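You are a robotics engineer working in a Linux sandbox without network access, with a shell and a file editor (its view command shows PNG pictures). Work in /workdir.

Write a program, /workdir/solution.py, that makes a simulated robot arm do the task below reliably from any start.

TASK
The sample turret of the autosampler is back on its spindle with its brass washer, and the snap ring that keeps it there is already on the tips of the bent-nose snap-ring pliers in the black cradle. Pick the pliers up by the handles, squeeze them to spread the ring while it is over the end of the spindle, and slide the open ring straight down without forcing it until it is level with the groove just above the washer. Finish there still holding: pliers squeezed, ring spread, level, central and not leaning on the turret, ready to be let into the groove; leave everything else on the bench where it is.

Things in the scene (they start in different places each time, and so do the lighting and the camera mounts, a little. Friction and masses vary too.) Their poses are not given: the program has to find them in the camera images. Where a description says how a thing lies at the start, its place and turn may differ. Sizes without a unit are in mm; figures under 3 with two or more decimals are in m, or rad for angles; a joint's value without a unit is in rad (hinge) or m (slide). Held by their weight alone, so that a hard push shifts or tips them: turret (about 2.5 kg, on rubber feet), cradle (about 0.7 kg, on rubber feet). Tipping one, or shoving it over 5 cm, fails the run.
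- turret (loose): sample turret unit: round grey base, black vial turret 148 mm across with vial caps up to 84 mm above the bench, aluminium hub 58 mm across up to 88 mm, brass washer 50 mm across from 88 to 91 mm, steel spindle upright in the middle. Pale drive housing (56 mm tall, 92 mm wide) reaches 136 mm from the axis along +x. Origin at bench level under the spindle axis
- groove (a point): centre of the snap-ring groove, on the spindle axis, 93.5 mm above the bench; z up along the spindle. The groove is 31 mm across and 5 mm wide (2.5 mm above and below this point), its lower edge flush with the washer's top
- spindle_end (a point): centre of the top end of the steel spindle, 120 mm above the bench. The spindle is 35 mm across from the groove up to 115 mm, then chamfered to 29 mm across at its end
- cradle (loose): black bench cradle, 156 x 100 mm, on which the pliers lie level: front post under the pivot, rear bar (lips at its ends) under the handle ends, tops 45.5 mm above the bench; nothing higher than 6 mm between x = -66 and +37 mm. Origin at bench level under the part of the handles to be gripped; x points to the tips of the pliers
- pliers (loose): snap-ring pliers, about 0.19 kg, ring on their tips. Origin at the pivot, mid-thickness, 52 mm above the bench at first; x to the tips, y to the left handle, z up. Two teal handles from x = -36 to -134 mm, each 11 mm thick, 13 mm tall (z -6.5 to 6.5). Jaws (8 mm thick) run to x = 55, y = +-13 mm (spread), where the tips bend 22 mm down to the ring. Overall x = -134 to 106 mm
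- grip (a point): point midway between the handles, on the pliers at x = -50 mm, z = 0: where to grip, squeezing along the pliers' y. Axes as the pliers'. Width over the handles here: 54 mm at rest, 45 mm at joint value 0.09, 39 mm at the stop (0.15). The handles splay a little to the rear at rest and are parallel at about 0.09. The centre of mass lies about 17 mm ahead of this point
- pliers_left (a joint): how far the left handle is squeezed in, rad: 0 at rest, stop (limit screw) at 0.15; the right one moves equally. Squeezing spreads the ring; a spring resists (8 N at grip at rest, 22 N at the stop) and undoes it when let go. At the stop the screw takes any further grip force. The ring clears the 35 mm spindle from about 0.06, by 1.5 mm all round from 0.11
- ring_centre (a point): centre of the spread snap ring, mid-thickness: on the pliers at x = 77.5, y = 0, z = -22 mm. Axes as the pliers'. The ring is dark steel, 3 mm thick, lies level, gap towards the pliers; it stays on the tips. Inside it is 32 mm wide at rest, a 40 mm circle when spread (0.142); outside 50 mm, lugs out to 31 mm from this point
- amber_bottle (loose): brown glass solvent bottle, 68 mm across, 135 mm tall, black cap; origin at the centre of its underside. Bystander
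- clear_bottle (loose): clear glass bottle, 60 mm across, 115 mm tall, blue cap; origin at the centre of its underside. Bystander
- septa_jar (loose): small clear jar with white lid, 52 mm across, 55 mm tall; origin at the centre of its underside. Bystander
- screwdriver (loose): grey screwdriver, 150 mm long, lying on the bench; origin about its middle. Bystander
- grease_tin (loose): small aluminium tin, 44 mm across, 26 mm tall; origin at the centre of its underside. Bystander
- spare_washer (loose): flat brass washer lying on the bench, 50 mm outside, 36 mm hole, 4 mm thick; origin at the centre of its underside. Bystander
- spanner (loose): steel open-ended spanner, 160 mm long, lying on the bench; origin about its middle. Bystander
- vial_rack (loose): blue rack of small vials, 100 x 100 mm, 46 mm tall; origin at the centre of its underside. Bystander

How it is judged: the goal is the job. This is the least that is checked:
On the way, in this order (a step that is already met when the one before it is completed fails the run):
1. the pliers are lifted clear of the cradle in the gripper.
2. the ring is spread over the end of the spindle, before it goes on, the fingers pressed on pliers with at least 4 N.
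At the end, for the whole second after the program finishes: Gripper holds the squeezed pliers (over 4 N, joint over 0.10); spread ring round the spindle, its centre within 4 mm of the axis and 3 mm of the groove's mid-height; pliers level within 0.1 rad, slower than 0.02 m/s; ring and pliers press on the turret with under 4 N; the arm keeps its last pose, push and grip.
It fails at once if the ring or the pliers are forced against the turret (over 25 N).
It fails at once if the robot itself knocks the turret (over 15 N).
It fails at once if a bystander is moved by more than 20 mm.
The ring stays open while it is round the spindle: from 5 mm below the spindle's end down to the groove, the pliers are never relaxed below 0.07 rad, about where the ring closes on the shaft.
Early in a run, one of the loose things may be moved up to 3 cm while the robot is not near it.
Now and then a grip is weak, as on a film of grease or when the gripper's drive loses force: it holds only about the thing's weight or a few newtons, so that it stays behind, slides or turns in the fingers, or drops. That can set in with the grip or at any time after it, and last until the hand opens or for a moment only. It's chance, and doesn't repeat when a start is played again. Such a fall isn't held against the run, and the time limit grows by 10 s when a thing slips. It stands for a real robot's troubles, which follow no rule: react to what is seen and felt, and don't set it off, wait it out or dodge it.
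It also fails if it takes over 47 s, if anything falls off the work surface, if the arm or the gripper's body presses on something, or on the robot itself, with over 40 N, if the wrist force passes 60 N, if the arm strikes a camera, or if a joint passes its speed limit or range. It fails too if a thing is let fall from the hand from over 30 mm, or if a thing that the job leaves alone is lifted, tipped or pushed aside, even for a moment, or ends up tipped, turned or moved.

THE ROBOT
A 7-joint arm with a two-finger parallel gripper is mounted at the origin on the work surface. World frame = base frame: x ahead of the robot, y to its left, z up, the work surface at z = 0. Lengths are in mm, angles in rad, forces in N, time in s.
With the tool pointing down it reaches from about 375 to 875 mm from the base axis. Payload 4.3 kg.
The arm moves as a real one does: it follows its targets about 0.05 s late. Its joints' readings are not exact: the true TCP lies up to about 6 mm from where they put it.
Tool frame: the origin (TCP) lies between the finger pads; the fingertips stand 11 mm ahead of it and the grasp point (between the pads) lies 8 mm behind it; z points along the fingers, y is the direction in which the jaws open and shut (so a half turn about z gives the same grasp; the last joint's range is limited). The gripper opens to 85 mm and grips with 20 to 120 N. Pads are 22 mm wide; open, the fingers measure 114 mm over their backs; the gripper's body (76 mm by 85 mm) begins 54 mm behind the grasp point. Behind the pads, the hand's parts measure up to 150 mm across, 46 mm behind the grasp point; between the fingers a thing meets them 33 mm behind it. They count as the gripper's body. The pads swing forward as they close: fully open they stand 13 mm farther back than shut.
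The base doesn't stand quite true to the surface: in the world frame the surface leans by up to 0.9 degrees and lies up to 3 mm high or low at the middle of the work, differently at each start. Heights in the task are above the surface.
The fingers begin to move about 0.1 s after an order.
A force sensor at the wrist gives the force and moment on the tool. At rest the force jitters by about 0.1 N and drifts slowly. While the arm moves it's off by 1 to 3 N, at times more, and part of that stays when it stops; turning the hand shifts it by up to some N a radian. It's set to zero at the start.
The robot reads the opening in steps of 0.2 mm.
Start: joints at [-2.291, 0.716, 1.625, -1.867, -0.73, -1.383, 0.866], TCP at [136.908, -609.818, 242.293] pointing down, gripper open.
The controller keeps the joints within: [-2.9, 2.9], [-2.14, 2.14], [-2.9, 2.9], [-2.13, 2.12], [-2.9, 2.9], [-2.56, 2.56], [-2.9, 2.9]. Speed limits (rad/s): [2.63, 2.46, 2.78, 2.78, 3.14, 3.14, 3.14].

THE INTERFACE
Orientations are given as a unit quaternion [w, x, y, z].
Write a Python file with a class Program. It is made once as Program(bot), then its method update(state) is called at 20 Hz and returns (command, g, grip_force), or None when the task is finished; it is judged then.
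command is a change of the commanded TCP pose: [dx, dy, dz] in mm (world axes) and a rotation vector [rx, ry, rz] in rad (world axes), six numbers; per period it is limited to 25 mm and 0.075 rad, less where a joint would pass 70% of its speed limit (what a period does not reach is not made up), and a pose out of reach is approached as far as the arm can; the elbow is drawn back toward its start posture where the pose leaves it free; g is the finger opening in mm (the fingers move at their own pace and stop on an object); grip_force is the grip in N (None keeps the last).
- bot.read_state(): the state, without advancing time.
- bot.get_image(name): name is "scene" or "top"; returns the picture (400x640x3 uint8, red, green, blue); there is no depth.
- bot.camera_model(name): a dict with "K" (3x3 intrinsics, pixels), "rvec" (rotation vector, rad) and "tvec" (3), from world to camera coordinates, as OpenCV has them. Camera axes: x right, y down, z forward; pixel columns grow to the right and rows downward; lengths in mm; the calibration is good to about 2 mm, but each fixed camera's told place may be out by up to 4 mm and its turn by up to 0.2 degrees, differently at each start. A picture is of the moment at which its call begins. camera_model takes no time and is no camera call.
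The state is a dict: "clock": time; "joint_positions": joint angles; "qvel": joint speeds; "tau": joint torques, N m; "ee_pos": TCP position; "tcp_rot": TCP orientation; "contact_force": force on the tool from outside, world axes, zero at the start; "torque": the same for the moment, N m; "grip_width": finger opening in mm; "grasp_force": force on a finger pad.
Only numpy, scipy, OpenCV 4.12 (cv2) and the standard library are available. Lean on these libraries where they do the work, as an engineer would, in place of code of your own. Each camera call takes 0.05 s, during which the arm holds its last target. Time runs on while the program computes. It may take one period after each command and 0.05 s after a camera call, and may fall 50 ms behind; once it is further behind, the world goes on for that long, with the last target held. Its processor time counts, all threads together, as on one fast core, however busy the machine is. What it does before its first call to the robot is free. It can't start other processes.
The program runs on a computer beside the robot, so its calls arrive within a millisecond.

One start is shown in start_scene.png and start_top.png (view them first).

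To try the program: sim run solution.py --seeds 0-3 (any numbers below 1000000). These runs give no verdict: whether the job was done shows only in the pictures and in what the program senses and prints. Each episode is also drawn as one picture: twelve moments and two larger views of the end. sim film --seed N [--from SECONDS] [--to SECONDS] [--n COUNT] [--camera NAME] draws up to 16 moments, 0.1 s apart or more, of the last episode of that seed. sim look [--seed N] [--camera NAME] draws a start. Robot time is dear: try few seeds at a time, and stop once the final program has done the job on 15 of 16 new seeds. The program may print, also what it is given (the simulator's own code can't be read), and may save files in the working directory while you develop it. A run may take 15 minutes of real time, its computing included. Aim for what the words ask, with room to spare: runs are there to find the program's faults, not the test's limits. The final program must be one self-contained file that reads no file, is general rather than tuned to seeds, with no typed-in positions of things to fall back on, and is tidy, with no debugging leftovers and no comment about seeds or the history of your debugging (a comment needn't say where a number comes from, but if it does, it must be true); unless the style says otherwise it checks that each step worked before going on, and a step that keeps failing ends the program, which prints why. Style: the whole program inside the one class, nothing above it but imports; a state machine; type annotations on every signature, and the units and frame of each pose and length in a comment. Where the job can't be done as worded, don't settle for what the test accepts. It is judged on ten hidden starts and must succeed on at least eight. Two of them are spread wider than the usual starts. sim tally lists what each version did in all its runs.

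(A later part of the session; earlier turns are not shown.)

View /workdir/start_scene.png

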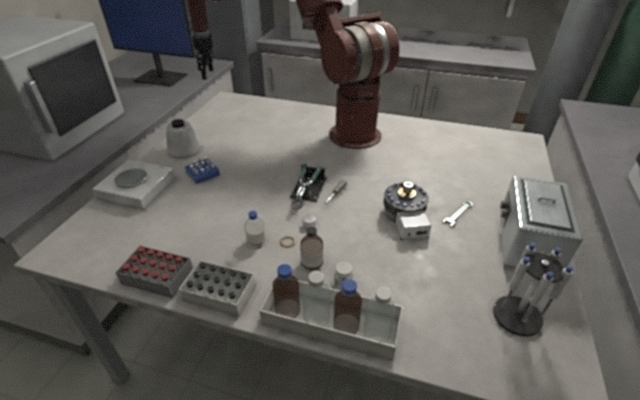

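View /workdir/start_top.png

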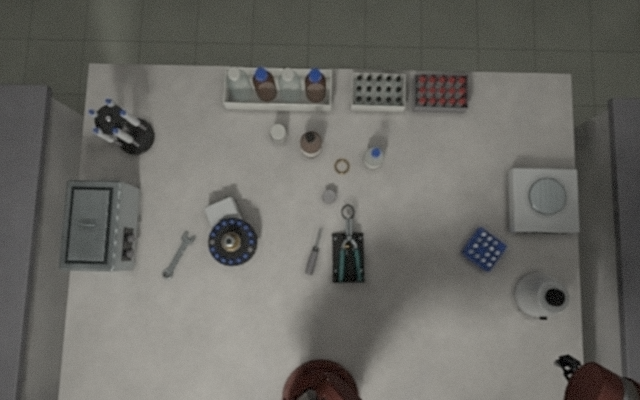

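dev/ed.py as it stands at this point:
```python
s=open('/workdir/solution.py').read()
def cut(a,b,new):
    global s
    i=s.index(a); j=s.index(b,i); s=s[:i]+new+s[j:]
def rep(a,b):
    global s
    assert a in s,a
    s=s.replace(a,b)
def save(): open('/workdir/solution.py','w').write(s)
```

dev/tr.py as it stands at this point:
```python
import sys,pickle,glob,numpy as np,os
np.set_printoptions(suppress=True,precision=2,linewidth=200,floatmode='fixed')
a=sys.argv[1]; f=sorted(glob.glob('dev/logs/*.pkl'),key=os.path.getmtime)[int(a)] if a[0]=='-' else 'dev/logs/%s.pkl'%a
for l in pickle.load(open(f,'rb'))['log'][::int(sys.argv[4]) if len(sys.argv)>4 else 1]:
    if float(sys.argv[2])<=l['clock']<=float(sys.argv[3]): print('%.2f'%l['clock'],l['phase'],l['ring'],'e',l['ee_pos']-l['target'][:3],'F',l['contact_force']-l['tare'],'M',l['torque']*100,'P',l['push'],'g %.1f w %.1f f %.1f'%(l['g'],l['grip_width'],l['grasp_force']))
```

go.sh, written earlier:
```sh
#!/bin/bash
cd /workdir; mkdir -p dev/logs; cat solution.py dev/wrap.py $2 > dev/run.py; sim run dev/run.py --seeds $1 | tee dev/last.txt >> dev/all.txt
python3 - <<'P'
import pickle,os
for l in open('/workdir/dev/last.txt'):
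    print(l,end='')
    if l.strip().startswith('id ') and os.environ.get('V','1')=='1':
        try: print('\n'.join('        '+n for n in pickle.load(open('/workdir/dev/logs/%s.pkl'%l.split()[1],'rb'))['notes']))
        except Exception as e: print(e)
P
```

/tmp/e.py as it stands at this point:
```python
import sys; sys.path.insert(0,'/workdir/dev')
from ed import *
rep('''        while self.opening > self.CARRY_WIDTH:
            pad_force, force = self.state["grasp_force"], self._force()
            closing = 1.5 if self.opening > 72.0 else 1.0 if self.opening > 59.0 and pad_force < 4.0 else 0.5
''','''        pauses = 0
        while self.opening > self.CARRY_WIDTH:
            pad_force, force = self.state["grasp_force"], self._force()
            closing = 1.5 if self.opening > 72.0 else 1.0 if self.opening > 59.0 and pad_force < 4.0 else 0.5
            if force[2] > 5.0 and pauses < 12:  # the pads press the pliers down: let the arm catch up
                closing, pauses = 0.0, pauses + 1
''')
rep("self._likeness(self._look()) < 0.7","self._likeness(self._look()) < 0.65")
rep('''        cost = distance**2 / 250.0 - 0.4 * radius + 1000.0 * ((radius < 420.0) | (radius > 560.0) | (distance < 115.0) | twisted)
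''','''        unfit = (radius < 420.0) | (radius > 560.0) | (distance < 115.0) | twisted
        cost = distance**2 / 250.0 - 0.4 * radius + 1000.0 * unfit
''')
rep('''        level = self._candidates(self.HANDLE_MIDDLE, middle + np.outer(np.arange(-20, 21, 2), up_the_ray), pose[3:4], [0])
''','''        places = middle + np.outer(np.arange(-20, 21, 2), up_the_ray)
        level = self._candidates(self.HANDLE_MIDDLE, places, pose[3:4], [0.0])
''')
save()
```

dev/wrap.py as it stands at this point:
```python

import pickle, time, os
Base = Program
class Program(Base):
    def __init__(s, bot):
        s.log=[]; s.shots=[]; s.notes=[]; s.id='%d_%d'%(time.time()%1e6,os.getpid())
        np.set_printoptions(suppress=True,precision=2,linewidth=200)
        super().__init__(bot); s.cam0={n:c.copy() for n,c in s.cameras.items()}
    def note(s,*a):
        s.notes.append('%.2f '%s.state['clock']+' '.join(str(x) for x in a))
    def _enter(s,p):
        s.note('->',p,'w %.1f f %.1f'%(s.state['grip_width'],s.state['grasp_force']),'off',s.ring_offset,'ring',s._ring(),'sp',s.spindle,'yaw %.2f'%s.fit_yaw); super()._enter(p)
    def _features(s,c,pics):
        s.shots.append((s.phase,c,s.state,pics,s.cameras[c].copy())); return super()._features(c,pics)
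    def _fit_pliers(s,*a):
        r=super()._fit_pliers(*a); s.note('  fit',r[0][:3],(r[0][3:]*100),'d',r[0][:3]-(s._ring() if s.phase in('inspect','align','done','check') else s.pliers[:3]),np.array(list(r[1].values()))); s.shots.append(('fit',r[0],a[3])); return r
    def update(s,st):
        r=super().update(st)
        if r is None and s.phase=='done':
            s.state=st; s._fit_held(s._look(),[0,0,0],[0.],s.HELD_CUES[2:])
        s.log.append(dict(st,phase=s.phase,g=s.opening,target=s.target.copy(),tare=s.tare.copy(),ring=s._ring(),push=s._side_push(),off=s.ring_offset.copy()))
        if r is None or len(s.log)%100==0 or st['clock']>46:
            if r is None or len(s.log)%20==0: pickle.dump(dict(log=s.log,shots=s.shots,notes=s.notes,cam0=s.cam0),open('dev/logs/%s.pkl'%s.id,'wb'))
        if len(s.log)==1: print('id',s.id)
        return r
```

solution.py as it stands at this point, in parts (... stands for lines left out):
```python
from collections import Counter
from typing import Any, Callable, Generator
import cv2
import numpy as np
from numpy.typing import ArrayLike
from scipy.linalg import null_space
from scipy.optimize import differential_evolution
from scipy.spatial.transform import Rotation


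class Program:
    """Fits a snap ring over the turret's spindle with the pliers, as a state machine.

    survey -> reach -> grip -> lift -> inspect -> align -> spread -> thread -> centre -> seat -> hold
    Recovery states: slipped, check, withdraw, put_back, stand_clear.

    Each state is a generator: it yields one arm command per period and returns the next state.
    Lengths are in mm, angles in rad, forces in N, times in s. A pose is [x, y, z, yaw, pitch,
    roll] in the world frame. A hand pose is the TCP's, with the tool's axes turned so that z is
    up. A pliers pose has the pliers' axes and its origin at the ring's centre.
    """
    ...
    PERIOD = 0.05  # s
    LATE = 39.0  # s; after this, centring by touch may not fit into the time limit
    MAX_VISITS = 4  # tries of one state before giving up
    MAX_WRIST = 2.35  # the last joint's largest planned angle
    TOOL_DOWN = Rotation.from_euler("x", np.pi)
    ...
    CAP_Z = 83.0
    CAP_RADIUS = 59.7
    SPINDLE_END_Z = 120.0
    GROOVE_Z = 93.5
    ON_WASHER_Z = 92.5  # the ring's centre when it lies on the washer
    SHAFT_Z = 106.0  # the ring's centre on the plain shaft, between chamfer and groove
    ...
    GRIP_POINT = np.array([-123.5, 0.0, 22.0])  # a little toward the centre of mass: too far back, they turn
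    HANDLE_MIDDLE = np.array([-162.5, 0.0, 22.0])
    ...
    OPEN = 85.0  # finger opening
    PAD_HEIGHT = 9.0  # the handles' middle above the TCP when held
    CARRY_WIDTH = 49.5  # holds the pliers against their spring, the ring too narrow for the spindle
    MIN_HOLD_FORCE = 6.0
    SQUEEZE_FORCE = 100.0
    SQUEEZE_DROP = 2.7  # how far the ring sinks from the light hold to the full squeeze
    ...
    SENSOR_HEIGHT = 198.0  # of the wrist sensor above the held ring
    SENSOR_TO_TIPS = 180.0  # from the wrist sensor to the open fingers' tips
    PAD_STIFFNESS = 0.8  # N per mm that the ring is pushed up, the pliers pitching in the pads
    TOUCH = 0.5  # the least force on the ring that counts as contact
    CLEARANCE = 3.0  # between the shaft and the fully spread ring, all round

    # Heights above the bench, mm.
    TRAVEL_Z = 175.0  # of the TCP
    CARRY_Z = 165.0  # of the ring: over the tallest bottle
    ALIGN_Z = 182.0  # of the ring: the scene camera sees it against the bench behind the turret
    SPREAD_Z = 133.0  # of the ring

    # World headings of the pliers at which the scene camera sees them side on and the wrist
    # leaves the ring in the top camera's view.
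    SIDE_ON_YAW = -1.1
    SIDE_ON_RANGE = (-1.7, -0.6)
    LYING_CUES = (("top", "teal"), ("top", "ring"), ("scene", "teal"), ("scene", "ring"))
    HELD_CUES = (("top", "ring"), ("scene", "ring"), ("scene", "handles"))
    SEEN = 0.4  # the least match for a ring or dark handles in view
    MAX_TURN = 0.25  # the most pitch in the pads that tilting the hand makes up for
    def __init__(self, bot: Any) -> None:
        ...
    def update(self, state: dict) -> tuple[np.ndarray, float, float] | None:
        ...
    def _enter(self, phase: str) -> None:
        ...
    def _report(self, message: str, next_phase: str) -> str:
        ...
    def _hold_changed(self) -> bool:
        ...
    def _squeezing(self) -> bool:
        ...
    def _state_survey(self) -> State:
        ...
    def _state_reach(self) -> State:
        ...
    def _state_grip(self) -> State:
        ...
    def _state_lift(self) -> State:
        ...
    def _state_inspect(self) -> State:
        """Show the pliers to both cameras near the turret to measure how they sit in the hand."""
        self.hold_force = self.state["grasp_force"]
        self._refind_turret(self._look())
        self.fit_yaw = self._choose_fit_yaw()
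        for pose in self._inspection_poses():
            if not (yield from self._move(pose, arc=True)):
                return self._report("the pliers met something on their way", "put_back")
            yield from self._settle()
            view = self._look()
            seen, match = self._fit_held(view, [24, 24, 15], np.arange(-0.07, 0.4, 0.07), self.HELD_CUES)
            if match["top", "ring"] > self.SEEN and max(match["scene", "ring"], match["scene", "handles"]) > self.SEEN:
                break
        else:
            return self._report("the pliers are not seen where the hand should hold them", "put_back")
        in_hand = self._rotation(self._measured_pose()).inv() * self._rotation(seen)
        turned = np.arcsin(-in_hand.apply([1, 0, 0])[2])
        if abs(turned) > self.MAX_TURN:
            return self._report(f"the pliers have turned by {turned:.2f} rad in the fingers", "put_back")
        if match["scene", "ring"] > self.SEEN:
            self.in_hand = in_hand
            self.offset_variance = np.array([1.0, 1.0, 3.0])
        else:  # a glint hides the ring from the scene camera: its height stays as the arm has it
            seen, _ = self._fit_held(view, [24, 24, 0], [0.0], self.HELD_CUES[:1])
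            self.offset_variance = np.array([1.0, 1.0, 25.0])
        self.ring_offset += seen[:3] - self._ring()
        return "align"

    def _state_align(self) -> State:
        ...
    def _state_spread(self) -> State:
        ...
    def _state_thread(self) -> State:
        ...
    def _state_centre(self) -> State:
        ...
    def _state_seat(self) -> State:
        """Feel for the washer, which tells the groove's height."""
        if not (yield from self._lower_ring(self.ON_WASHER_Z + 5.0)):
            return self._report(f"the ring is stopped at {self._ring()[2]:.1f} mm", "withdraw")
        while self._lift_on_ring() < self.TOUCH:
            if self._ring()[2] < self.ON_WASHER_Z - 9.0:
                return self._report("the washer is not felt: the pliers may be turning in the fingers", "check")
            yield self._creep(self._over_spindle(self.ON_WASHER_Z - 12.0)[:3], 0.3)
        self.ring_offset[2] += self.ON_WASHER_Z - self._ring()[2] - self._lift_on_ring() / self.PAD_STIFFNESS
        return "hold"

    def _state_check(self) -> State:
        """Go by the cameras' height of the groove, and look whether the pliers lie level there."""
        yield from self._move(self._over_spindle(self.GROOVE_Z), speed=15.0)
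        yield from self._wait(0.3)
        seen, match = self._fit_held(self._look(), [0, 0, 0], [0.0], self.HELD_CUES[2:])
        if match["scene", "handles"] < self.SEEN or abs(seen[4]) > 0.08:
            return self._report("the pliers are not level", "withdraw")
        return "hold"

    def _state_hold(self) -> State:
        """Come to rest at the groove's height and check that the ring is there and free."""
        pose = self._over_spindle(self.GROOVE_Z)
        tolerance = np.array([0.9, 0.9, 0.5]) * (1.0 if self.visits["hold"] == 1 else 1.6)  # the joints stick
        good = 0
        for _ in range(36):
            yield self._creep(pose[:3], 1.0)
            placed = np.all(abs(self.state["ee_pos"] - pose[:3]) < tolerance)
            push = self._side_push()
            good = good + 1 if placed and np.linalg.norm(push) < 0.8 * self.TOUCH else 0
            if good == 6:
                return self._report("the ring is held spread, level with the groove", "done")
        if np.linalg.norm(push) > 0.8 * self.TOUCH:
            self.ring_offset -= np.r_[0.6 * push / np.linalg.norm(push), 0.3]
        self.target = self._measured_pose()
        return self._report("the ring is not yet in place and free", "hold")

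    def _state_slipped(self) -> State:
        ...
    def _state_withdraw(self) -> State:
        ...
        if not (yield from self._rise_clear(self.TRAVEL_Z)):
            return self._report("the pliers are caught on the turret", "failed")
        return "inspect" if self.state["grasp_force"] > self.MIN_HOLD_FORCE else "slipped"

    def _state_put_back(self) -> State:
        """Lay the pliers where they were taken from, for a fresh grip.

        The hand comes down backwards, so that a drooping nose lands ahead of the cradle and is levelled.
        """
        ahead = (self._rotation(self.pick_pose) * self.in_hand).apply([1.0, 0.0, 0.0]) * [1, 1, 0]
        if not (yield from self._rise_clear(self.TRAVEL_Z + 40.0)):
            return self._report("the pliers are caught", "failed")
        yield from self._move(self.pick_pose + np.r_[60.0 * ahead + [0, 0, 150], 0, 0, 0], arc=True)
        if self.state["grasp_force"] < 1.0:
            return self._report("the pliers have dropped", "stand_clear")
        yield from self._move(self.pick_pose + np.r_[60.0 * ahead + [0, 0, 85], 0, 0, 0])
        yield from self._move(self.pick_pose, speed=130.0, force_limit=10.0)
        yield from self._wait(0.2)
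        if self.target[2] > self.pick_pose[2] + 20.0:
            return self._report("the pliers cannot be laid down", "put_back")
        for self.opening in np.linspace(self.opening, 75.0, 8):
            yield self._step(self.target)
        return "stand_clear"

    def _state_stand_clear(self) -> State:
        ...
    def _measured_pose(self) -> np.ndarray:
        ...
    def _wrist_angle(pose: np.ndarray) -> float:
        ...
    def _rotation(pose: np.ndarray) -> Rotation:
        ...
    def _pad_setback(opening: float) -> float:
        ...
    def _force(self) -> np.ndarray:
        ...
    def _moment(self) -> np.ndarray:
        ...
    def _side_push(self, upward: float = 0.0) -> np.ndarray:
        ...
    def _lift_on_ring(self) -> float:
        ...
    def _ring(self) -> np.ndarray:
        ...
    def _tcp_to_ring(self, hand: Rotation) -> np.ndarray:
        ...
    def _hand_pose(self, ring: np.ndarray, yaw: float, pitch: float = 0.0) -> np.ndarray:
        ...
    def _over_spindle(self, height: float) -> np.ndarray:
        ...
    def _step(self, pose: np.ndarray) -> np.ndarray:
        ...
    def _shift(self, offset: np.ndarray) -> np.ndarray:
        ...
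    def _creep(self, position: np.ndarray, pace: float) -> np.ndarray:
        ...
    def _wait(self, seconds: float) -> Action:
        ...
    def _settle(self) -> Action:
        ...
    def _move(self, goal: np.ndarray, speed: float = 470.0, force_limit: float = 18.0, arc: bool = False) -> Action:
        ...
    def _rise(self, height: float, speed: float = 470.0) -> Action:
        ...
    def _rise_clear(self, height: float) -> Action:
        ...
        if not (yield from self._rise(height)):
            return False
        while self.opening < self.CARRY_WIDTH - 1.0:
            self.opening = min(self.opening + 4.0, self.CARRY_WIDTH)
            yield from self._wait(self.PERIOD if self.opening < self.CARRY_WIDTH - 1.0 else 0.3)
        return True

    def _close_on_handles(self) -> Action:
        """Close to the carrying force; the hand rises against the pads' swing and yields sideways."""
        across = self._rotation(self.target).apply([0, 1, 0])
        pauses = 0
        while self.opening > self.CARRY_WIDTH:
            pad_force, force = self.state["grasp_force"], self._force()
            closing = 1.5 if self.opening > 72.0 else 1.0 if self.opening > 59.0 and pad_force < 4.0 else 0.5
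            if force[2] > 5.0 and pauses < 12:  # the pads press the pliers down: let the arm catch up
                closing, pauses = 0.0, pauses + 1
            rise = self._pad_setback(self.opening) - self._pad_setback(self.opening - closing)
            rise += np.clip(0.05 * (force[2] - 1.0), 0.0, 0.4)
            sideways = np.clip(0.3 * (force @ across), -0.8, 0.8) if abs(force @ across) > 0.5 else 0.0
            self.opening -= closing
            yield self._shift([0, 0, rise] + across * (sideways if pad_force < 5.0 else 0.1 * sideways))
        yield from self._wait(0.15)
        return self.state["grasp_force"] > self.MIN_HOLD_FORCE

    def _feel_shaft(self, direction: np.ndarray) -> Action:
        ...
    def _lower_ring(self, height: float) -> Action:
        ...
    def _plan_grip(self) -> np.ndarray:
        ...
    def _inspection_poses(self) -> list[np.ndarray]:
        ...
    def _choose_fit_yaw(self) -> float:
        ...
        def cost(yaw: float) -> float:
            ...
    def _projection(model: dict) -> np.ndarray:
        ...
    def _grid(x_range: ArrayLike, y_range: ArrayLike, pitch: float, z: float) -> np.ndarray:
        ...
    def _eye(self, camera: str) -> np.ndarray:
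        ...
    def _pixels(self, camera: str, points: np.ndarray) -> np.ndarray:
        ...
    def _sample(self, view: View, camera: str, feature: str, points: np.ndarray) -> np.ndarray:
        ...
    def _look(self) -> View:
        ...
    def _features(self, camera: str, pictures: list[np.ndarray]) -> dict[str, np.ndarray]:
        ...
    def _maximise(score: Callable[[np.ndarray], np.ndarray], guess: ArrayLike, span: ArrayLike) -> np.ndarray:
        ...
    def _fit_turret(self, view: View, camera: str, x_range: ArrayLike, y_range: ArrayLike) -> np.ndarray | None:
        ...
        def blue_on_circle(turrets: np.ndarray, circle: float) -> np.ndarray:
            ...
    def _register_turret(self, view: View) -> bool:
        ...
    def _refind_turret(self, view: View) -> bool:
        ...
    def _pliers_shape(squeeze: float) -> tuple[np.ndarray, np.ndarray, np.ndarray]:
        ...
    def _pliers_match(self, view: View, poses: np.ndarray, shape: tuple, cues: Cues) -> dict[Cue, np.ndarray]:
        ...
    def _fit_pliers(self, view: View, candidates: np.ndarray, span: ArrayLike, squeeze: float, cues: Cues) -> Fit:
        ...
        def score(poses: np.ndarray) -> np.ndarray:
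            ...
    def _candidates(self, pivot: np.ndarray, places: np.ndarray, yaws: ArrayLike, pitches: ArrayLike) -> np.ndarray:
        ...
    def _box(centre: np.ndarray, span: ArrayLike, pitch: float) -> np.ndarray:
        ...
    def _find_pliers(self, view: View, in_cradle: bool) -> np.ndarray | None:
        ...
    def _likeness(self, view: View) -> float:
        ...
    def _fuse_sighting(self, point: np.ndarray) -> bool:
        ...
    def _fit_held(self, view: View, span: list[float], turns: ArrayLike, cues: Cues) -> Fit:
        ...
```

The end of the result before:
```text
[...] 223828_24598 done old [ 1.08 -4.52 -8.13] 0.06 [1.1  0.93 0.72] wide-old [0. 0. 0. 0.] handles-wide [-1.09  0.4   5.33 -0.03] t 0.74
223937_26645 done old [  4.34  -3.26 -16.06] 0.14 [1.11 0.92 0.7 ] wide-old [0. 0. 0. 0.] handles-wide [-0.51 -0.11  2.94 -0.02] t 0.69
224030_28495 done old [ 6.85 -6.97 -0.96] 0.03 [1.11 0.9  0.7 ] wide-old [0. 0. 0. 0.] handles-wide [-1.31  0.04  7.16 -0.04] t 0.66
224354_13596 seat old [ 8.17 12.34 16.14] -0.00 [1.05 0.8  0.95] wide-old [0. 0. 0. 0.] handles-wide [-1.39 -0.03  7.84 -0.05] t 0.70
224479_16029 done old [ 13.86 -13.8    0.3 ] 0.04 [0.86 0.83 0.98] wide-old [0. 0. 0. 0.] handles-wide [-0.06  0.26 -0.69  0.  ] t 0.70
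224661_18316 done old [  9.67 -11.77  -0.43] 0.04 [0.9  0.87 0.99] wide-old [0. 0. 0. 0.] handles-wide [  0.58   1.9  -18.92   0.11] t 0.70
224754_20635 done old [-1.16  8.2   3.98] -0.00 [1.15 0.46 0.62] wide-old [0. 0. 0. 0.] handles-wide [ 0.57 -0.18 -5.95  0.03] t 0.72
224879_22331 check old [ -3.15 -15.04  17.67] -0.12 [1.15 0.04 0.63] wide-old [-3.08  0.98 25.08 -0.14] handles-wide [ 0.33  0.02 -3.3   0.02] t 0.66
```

```bash
cd /workdir && cat > /tmp/e.py <<'E'
import sys; sys.path.insert(0,'/workdir/dev')
from ed import *
rep("Recovery states: slipped, check, withdraw","Recovery states: slipped, withdraw")
rep("np.arange(-0.07, 0.4, 0.07)","np.arange(-0.28, 0.4, 0.07)")
rep('''            if self._ring()[2] < self.ON_WASHER_Z - 9.0:
                return self._report("the washer is not felt: the pliers may be turning in the fingers", "check")
            yield self._creep(self._over_spindle(self.ON_WASHER_Z - 12.0)[:3], 0.3)
''','''            if self._ring()[2] < self.ON_WASHER_Z - 14.0:
                return self._report("the washer is not felt: the pliers may be turning in the fingers", "withdraw")
            yield self._creep(self._over_spindle(self.ON_WASHER_Z - 17.0)[:3], 0.3)
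''')
save()
s=open('solution.py').read()
a=s.index('    def _state_check'); b=s.index('    def _state_hold')
s=s[:a]+s[b:]
a=s.index('        The hand comes down backwards'); b=s.index('        yield from self._move(self.pick_pose, speed=130.0')
s=s[:a]+'''        The hand comes down backwards, so that a hanging nose is levelled by the cradle's front post.
        """
        ahead = (self._rotation(self.pick_pose) * self.in_hand).apply([1.0, 0.0, 0.0])[:2]
        if not (yield from self._rise_clear(self.HANGING_Z)):
            return self._report("the pliers are caught", "failed")
        for distance, height in ((110.0, self.HANGING_Z), (110.0, 158.0), (45.0, 143.0)):  # of the TCP
            yield from self._move(np.r_[self.pick_pose[:2] + distance * ahead, height, self.pick_pose[3:]], arc=True)
            if self.state["grasp_force"] < 1.0:
                return self._report("the pliers have dropped", "stand_clear")
'''+s[b:]
s=s.replace('''    CARRY_Z = 165.0''','''    HANGING_Z = 285.0  # of the TCP: pliers that hang nose down pass over the tallest bottle
    CARRY_Z = 165.0''')
open('solution.py','w').write(s)
E
python3 /tmp/e.py; grep -n "check\b" solution.py; awk 'length>120{print FILENAME": "FNR}' solution.py; dev/go.sh 7 dev/inj.py
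```

```text
302:        """Come to rest at the groove's height and check that the ring is there and free."""
seed 7: stopped at 26.52 s: the force at the wrist passed 60 N (26.52 s, 0.92 s of it while the program computed)
  peaks (forces smoothed over 0.04 s; joint_speed as a share of its limit): {'wrist_N': 67.09, 'joint_speed': 0.43}
  printed:
    id 225148_25056
        0.00 -> survey w 85.4 f 0.0 off [0. 0. 0.] ring [ 163.85 -730.11  228.81] sp [0. 0.] yaw 0.00
        0.25   fit [647.38 218.88  30.  ] [-1.38  0.    0.  ] d [647.38 218.88  30.  ] [1.02 1.07]
        0.25   fit [646.34 217.67  36.12] [-1.63  0.    0.  ] d [646.34 217.67  36.12] [1.02 1.06 0.61 1.08]
        0.25 -> reach w 84.9 f 0.0 off [0. 0. 0.] ring [ 163.86 -730.12  228.83] sp [ 569.03 -196.51] yaw 0.00
        4.80 -> grip w 84.9 f 0.0 off [0. 0. 0.] ring [646.67 217.09 162.53] sp [ 569.03 -196.51] yaw 0.00
        10.30 -> lift w 49.6 f 11.5 off [0. 0. 0.] ring [646.77 220.09  37.37] sp [ 569.03 -196.51] yaw 0.00
        11.45 -> inspect w 49.6 f 11.5 off [0. 0. 0.] ring [647.12 221.46 164.45] sp [ 569.03 -196.51] yaw 0.00
        13.07 -> slipped w 54.1 f 7.3 off [0. 0. 0.] ring [567.74 -64.47 166.54] sp [ 555.76 -203.43] yaw -1.10
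        13.72 -> withdraw w 49.6 f 10.4 off [0. 0. 0.] ring [557.96 -72.95 165.44] sp [ 555.76 -203.43] yaw -1.10
        13.72 -> inspect w 49.6 f 10.4 off [0. 0. 0.] ring [557.96 -72.95 165.44] sp [ 555.76 -203.43] yaw -1.10
        14.88   fit [525.66 -76.75 148.98] [-110.     34.01    0.  ] d [-34.61  -6.68 -17.04] [-0.01 -0.01  0.49]
        16.92   fit [623.57  19.77 181.15] [-110.     18.57    0.  ] d [22.49 29.62 15.05] [ 0.46  0.06 -0.02]
        16.92 -> put_back w 49.6 f 10.4 off [0. 0. 0.] ring [601.07  -9.84 166.1 ] sp [ 555.81 -203.26] yaw -1.10
        21.72 -> put_back w 49.6 f 10.7 off [0. 0. 0.] ring [733.26 224.05 142.  ] sp [ 555.81 -203.26] yaw -1.10
    13.7 s, slipped: the pliers have moved in the fingers
    16.9 s, inspect: the pliers are not seen where the hand should hold them
    21.7 s, put_back: the pliers cannot be laid down
seed 7 drawn, picture: /workdir/pics/film_51_7.png
1 run
```

```bash
cd /workdir && python3 dev/tr.py -1 19.2 26.6 2 | cut -c1-200; sim film --seed 7 --from 19.5 --to 26.5 --n 16 --camera scene
```

```text
19.22 put_back [711.77 115.27 269.46] e [-11.18 -17.84  -2.12] F [ 2.60 -2.01 -0.63] M [-1.88 -3.32  0.11] P [0.16 0.02] g 49.5 w 49.6 f 10.4
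19.32 put_back [726.70 142.51 268.81] e [ -9.37 -16.43  -2.59] F [ 0.29 -1.54 -0.79] M [ 0.06 -4.26  0.40] P [0.21 0.11] g 49.5 w 49.6 f 10.4
19.42 put_back [738.03 167.91 268.29] e [ -7.49 -13.45  -2.98] F [-1.05 -1.36 -0.22] M [ 2.64 -3.41  0.11] P [0.16 0.24] g 49.5 w 49.6 f 10.4
19.52 put_back [745.96 188.86 267.97] e [-5.58 -9.94 -3.23] F [-1.27  1.46 -0.87] M [ 4.03 -4.11  0.16] P [0.20 0.31] g 49.5 w 49.6 f 10.4
19.62 put_back [751.04 203.90 267.85] e [-3.75 -6.56 -3.33] F [0.44 0.46 0.14] M [ 3.82 -3.46  0.86] P [0.17 0.30] g 49.5 w 49.6 f 10.4
19.72 put_back [753.94 212.85 268.21] e [-2.14 -3.79 -3.06] F [ 0.48 -0.14 -0.06] M [ 2.40 -4.04  0.33] P [0.20 0.23] g 49.5 w 49.6 f 10.4
19.82 put_back [755.55 216.65 269.76] e [-0.77 -2.01 -1.82] F [-0.20  0.38  0.19] M [ 2.75 -2.72  0.16] P [0.13 0.25] g 49.5 w 49.6 f 10.4
19.92 put_back [755.95 218.15 271.55] e [-0.43 -1.03  0.36] F [-0.36  0.40 -0.13] M [-1.21 -1.62  0.74] P [0.07 0.05] g 49.5 w 49.6 f 10.4
20.02 put_back [756.41 219.96 273.15] e [-0.01  0.55  5.89] F [-0.46 -0.06  0.24] M [ 2.12 -0.85  0.68] P [0.03 0.22] g 49.5 w 49.6 f 10.4
20.12 put_back [757.70 220.10 272.16] e [ 1.25  1.01 14.15] F [-0.52  1.37  1.91] M [ 1.23 -1.81  0.29] P [0.08 0.17] g 49.5 w 49.6 f 10.4
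20.22 put_back [758.16 220.92 263.25] e [ 1.70  1.79 19.92] F [1.02 2.73 1.42] M [ 0.40 -2.77  0.34] P [0.13 0.13] g 49.5 w 49.6 f 10.4
20.32 put_back [757.25 222.32 246.27] e [ 0.79  2.80 21.79] F [-1.72  1.91  1.32] M [5.97 0.13 0.24] P [-0.01  0.41] g 49.5 w 49.6 f 10.4
20.42 put_back [756.38 218.06 223.89] e [-0.01 -1.06 20.47] F [-1.04  2.29 -0.29] M [-1.15 -0.34  0.35] P [0.01 0.05] g 49.5 w 49.6 f 10.4
20.52 put_back [756.43 214.81 200.83] e [ 0.08 -3.84 17.64] F [-0.88 -1.06 -0.52] M [-3.21 -2.74  0.48] P [ 0.13 -0.05] g 49.5 w 49.6 f 10.4
20.62 put_back [756.21 215.34 179.99] e [-0.12 -3.36 13.89] F [ 0.05 -2.27 -0.93] M [-0.61 -2.91  0.88] P [0.14 0.08] g 49.5 w 49.6 f 10.4
20.72 put_back [755.64 217.42 162.99] e [-0.69 -1.61  9.21] F [-0.70  0.08 -0.72] M [ 1.03 -1.54  0.69] P [0.07 0.16] g 49.5 w 49.6 f 10.4
20.82 put_back [755.37 218.89 151.18] e [-0.97 -0.35  4.23] F [0.40 0.36 0.58] M [ 2.23 -2.09  0.15] P [0.10 0.22] g 49.5 w 49.6 f 10.4
20.92 put_back [755.60 219.25 145.28] e [-0.76  0.00  0.42] F [-0.56  0.42 -0.02] M [ 0.71 -1.43  0.46] P [0.06 0.15] g 49.5 w 49.6 f 10.4
21.02 put_back [756.12 218.83 144.11] e [-0.13 -0.27 -0.78] F [-0.21  0.47 -0.20] M [ 0.74 -1.68  0.79] P [0.08 0.15] g 49.5 w 49.6 f 10.4
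21.12 put_back [756.51 219.50 144.86] e [2.83 0.36 0.34] F [-0.10  0.06  0.03] M [-0.96 -2.77  0.30] P [0.13 0.06] g 49.5 w 49.6 f 10.4
21.22 put_back [754.32 220.89 144.96] e [8.08 1.42 2.16] F [0.95 0.18 0.68] M [ 1.15 -7.33  0.10] P [0.36 0.17] g 49.5 w 49.6 f 10.4
21.32 put_back [747.12 221.60 142.52] e [12.78  1.70  2.57] F [ 0.69 -0.40 16.65] M [-9.90  5.28  1.14] P [-0.27 -0.39] g 49.5 w 49.6 f 12.5
21.42 put_back [736.68 222.27 140.48] e [-5.38 -0.28 -2.01] F [-4.42  0.94 23.63] M [15.49 70.78  0.70] P [-3.58  0.89] g 49.5 w 49.6 f 14.0
21.52 put_back [736.31 222.46 141.65] e [ 1.45 -0.39 -0.14] F [ 0.85 -0.44  2.89] M [-1.50 -6.84  0.51] P [0.34 0.03] g 49.5 w 49.6 f 11.0
21.62 put_back [734.24 222.83 141.76] e [-0.61 -0.32 -0.01] F [-0.72 -0.47  0.59] M [3.01 4.46 0.03] P [-0.23  0.26] g 49.5 w 49.6 f 10.9
21.72 put_back [733.26 224.05 142.00] e [-1.60  0.59  0.11] F [-0.25 -0.31  0.01] M [ 1.87 -0.64  0.17] P [0.02 0.21] g 49.5 w 49.6 f 10.7
21.82 put_back [734.05 224.35 142.87] e [-0.84  0.88 -1.56] F [ 0.05 -0.46 -0.15] M [-0.07 -2.56  0.53] P [0.12 0.11] g 49.5 w 49.6 f 10.7
21.92 put_back [734.12 223.92 143.92] e [-0.76  0.40 -7.61] F [-0.12  0.38 -0.53] M [ 3.15 -0.28  0.37] P [0.01 0.27] g 49.5 w 49.6 f 10.6
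22.02 put_back [733.31 222.65 147.78] e [ -1.53  -0.94 -15.96] F [-0.57  0.23 -0.29] M [-1.60 -1.34  0.75] P [0.06 0.03] g 49.5 w 49.6 f 10.7
picture: /workdir/pics/part_2_7.png
```

View /workdir/pics/part_2_7.png

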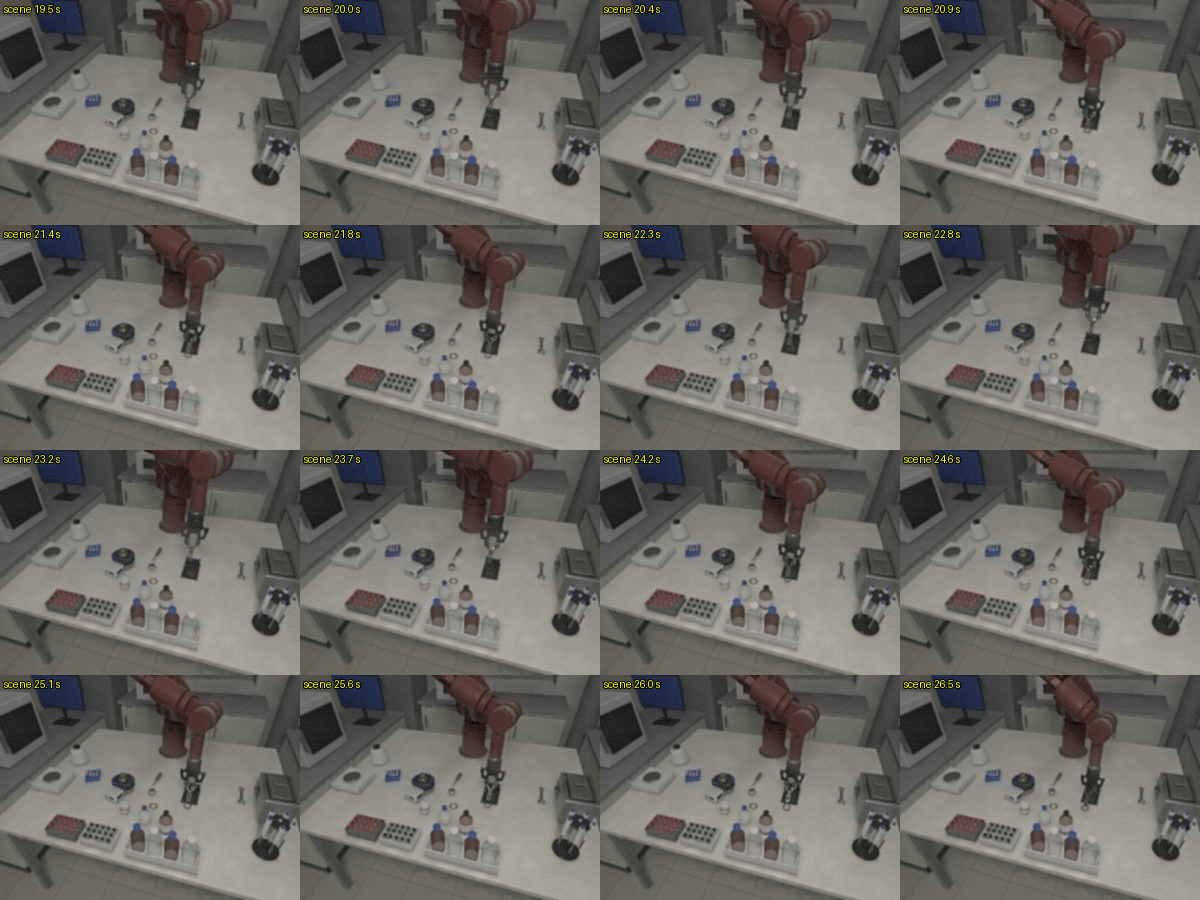

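```bash
cd /workdir && sim film --seed 7 --from 25.3 --to 26.5 --n 4 --camera scene; python3 -c "
import cv2,glob,os
f=sorted(glob.glob('pics/*.png'),key=os.path.getmtime)[-1]; I=cv2.imread(f); print(f,I.shape)
J=cv2.imread('pics/film_51_7.png'); print(J.shape)
a=J[675:,600:][120:300,320:460]; b=J[675:,:600][150:330,150:290]
cv2.imwrite('dev/a.png',cv2.resize(cv2.hconcat([a,b]),None,fx=5,fy=5,interpolation=cv2.INTER_CUBIC)*1.6)
"
```

View /workdir/dev/a.png

```text
picture: /workdir/pics/part_3_7.png
pics/part_3_7.png (900, 1200, 3)
(1125, 1200, 3)
[ WARN:0@0.152] global loadsave.cpp:1063 imwrite_ Unsupported depth image for selected encoder is fallbacked to CV_8U.
```

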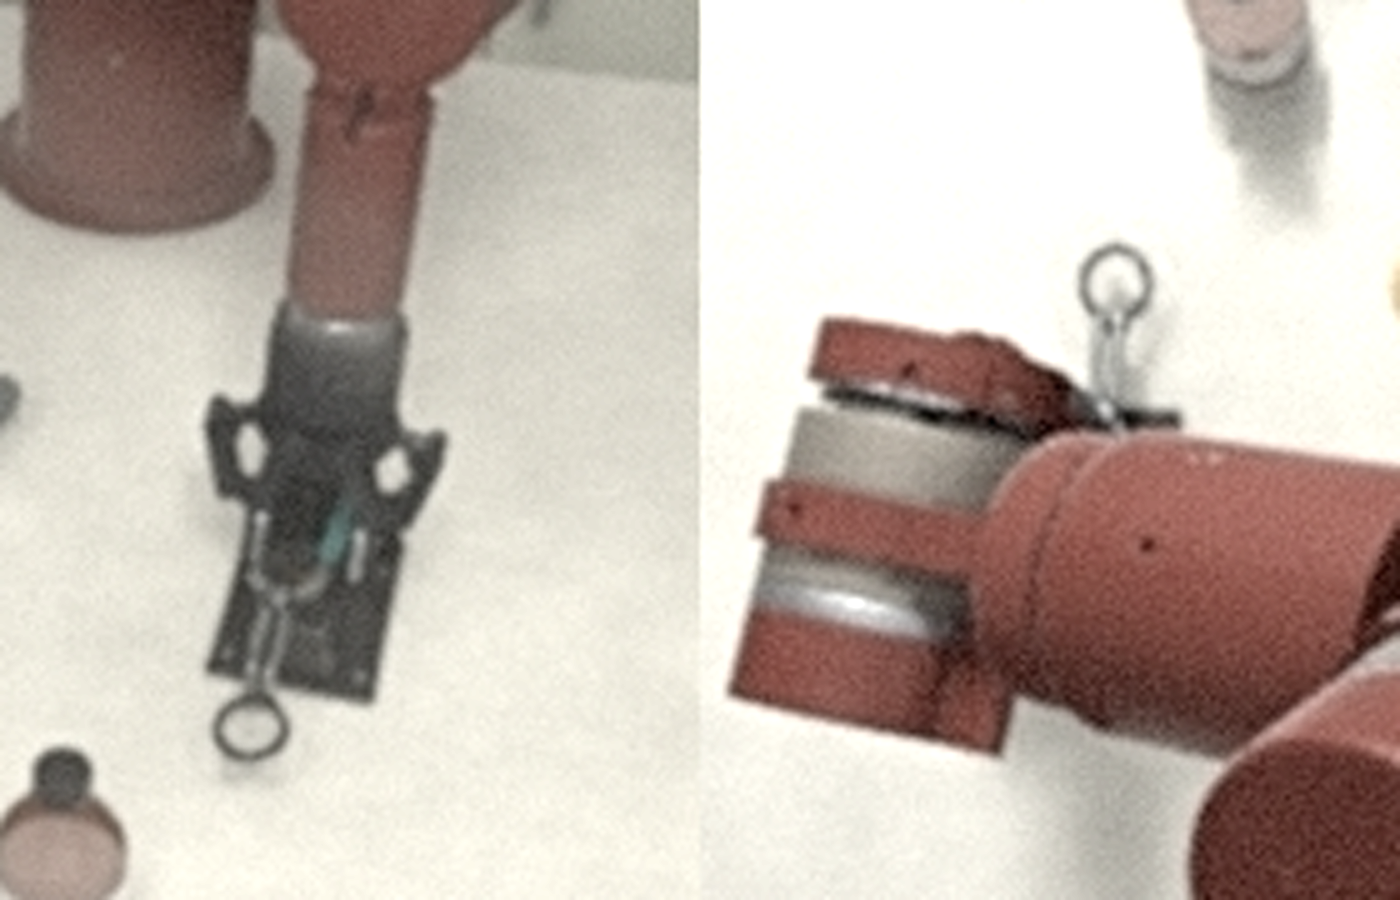

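```bash
cd /workdir && cat > /tmp/e.py <<'E'
s=open('solution.py').read()
a=s.index('        The hand comes down backwards'); b=s.index('        for self.opening in np.linspace(self.opening, 75.0, 8)')
s=s[:a]+'''        They come down ahead of the cradle and are drawn back over its front post, which levels a hanging nose.
        """
        heading = (self._rotation(self.pick_pose) * self.in_hand).apply([1.0, 0.0, 0.0])
        ahead = self.pick_pose[:2] + 110.0 * heading[:2]  # world xy
        if not (yield from self._rise_clear(self.HANGING_Z)):
            return self._report("the pliers are caught", "failed")
        yield from self._move(np.r_[ahead, self.HANGING_Z, self.pick_pose[3:]], arc=True)
        if self.state["grasp_force"] < 1.0:
            return self._report("the pliers have dropped", "stand_clear")
        yield from self._move(np.r_[ahead, self.TRAVEL_Z, self.pick_pose[3:]])
        yield from self._settle()
        yield from self._touch_down(135.0)
        yield from self._move(np.r_[self.pick_pose[:2], self.target[2] - 12.0, self.pick_pose[3:]])
        yield from self._touch_down(self.pick_pose[2])
        if self.target[2] > self.pick_pose[2] + 20.0:
            return self._report("the pliers cannot be laid down", "put_back")
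'''+s[b:]
s=s.replace('''    def _close_on_handles(''','''    def _touch_down(self, height: float) -> Action:
        """Lower the TCP slowly to this world height, or until the pliers stand on something."""
        while self.target[2] > height + 0.1:
            yield self._creep(np.r_[self.target[:2], height], 2.0)
            if self._force()[2] > 6.0:
                yield self._step(self._measured_pose() + [0, 0, 3, 0, 0, 0])
                return

    def _close_on_handles(''')
open('solution.py','w').write(s)
E
python3 /tmp/e.py; sed -i 's/len(s.log)%100==0 or/len(s.log)%20==0 and s.phase=="put_back" or len(s.log)%100==0 or/' dev/wrap.py; awk 'length>120{print FILENAME": "FNR}' solution.py; dev/go.sh 7 dev/inj.py
```

```text
seed 7: stopped at 47.00 s: out of time (47.0 s, 1.69 s of it while the program computed)
  peaks (forces smoothed over 0.04 s; joint_speed as a share of its limit): {'wrist_N': 21.13, 'joint_speed': 0.43}
  printed:
    id 225334_27649
        0.00 -> survey w 85.4 f 0.0 off [0. 0. 0.] ring [ 163.85 -730.11  228.81] sp [0. 0.] yaw 0.00
        0.25   fit [647.38 218.88  30.  ] [-1.38  0.    0.  ] d [647.38 218.88  30.  ] [1.02 1.07]
        0.25   fit [646.34 217.67  36.12] [-1.63  0.    0.  ] d [646.34 217.67  36.12] [1.02 1.06 0.61 1.08]
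        0.25 -> reach w 84.9 f 0.0 off [0. 0. 0.] ring [ 163.86 -730.12  228.83] sp [ 569.03 -196.51] yaw 0.00
        4.79 -> grip w 84.9 f 0.0 off [0. 0. 0.] ring [646.67 217.09 162.53] sp [ 569.03 -196.51] yaw 0.00
        10.34 -> lift w 49.6 f 11.5 off [0. 0. 0.] ring [646.74 219.98  37.26] sp [ 569.03 -196.51] yaw 0.00
        11.49 -> inspect w 49.6 f 11.5 off [0. 0. 0.] ring [647.12 221.37 164.45] sp [ 569.03 -196.51] yaw 0.00
        13.12 -> slipped w 54.1 f 7.5 off [0. 0. 0.] ring [567.72 -64.49 166.53] sp [ 555.52 -203.69] yaw -1.10
        13.77 -> withdraw w 49.6 f 10.3 off [0. 0. 0.] ring [557.96 -72.93 165.44] sp [ 555.52 -203.69] yaw -1.10
        13.77 -> inspect w 49.6 f 10.3 off [0. 0. 0.] ring [557.96 -72.93 165.44] sp [ 555.52 -203.69] yaw -1.10
        14.94   fit [526.99 -76.73 148.95] [-110.     34.61    0.  ] d [-33.28  -6.67 -17.05] [-0.01 -0.01  0.49]
        17.08   fit [623.53  19.76 181.47] [-110.     18.71    0.  ] d [22.45 29.59 15.37] [ 0.45  0.05 -0.02]
        17.08 -> put_back w 49.6 f 10.2 off [0. 0. 0.] ring [601.08  -9.84 166.1 ] sp [ 555.76 -203.45] yaw -1.10
        26.90 -> put_back w 49.4 f 4.3 off [0. 0. 0.] ring [646.49 220.21  53.76] sp [ 555.76 -203.45] yaw -1.10
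        29.45 -> stand_clear w 49.4 f 0.0 off [0. 0. 0.] ring [757.7  216.52 269.6 ] sp [ 555.76 -203.45] yaw -1.10
        32.45 -> survey w 84.9 f 0.0 off [0. 0. 0.] ring [ 626.14 -274.75  227.47] sp [ 555.76 -203.45] yaw -1.10
        32.70   fit [632.35 218.19  30.  ] [1.35 0.   0.  ] d [-14.     0.52  -6.12] [0.99 1.06]
        32.70   fit [631.38 217.07  37.04] [1.05 0.   0.  ] d [-14.96  -0.6    0.92] [0.99 1.06 0.58 0.8 ]
        32.70   fit [631.24 217.03  36.81] [ 1.13 -3.12 -2.12] d [-15.11  -0.63   0.69] [0.99 1.06 0.6  0.79]
        32.70 -> reach w 84.9 f 0.0 off [0. 0. 0.] ring [ 626.16 -274.65  227.44] sp [ 555.76 -203.45] yaw -1.10
        35.18 -> grip w 84.9 f 0.0 off [0. 0. 0.] ring [631.02 221.1  162.36] sp [ 555.76 -203.45] yaw -1.10
        40.48 -> lift w 49.6 f 11.6 off [0. 0. 0.] ring [631.83 221.45  37.68] sp [ 555.76 -203.45] yaw -1.10
        41.63 -> inspect w 49.6 f 11.5 off [0. 0. 0.] ring [632.38 221.92 164.47] sp [ 555.76 -203.45] yaw -1.10
        43.96   fit [560.45 -72.48 162.39] [-110.02    1.36    0.  ] d [ 0.14 -2.31 -3.01] [1.11 0.89 0.68]
        43.96 -> align w 49.6 f 11.5 off [ 0.28 -2.6  -1.28] ring [560.45 -72.48 162.39] sp [ 555.76 -203.59] yaw -1.10
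        45.94   fit [ 553.72 -205.14  182.99] [-110.11   -0.34    0.  ] d [-1.77 -0.62 -0.  ] [0.82 0.67]
        45.94 -> spread w 49.6 f 11.5 off [ 0.15 -2.59 -0.75] ring [ 555.36 -204.51  183.52] sp [ 555.81 -203.47] yaw -1.10
    13.8 s, slipped: the pliers have moved in the fingers
    17.1 s, inspect: the pliers are not seen where the hand should hold them
    26.9 s, put_back: the pliers cannot be laid down
    29.4 s, put_back: the pliers have dropped
seed 7 drawn, picture: /workdir/pics/film_52_7.png
1 run
```

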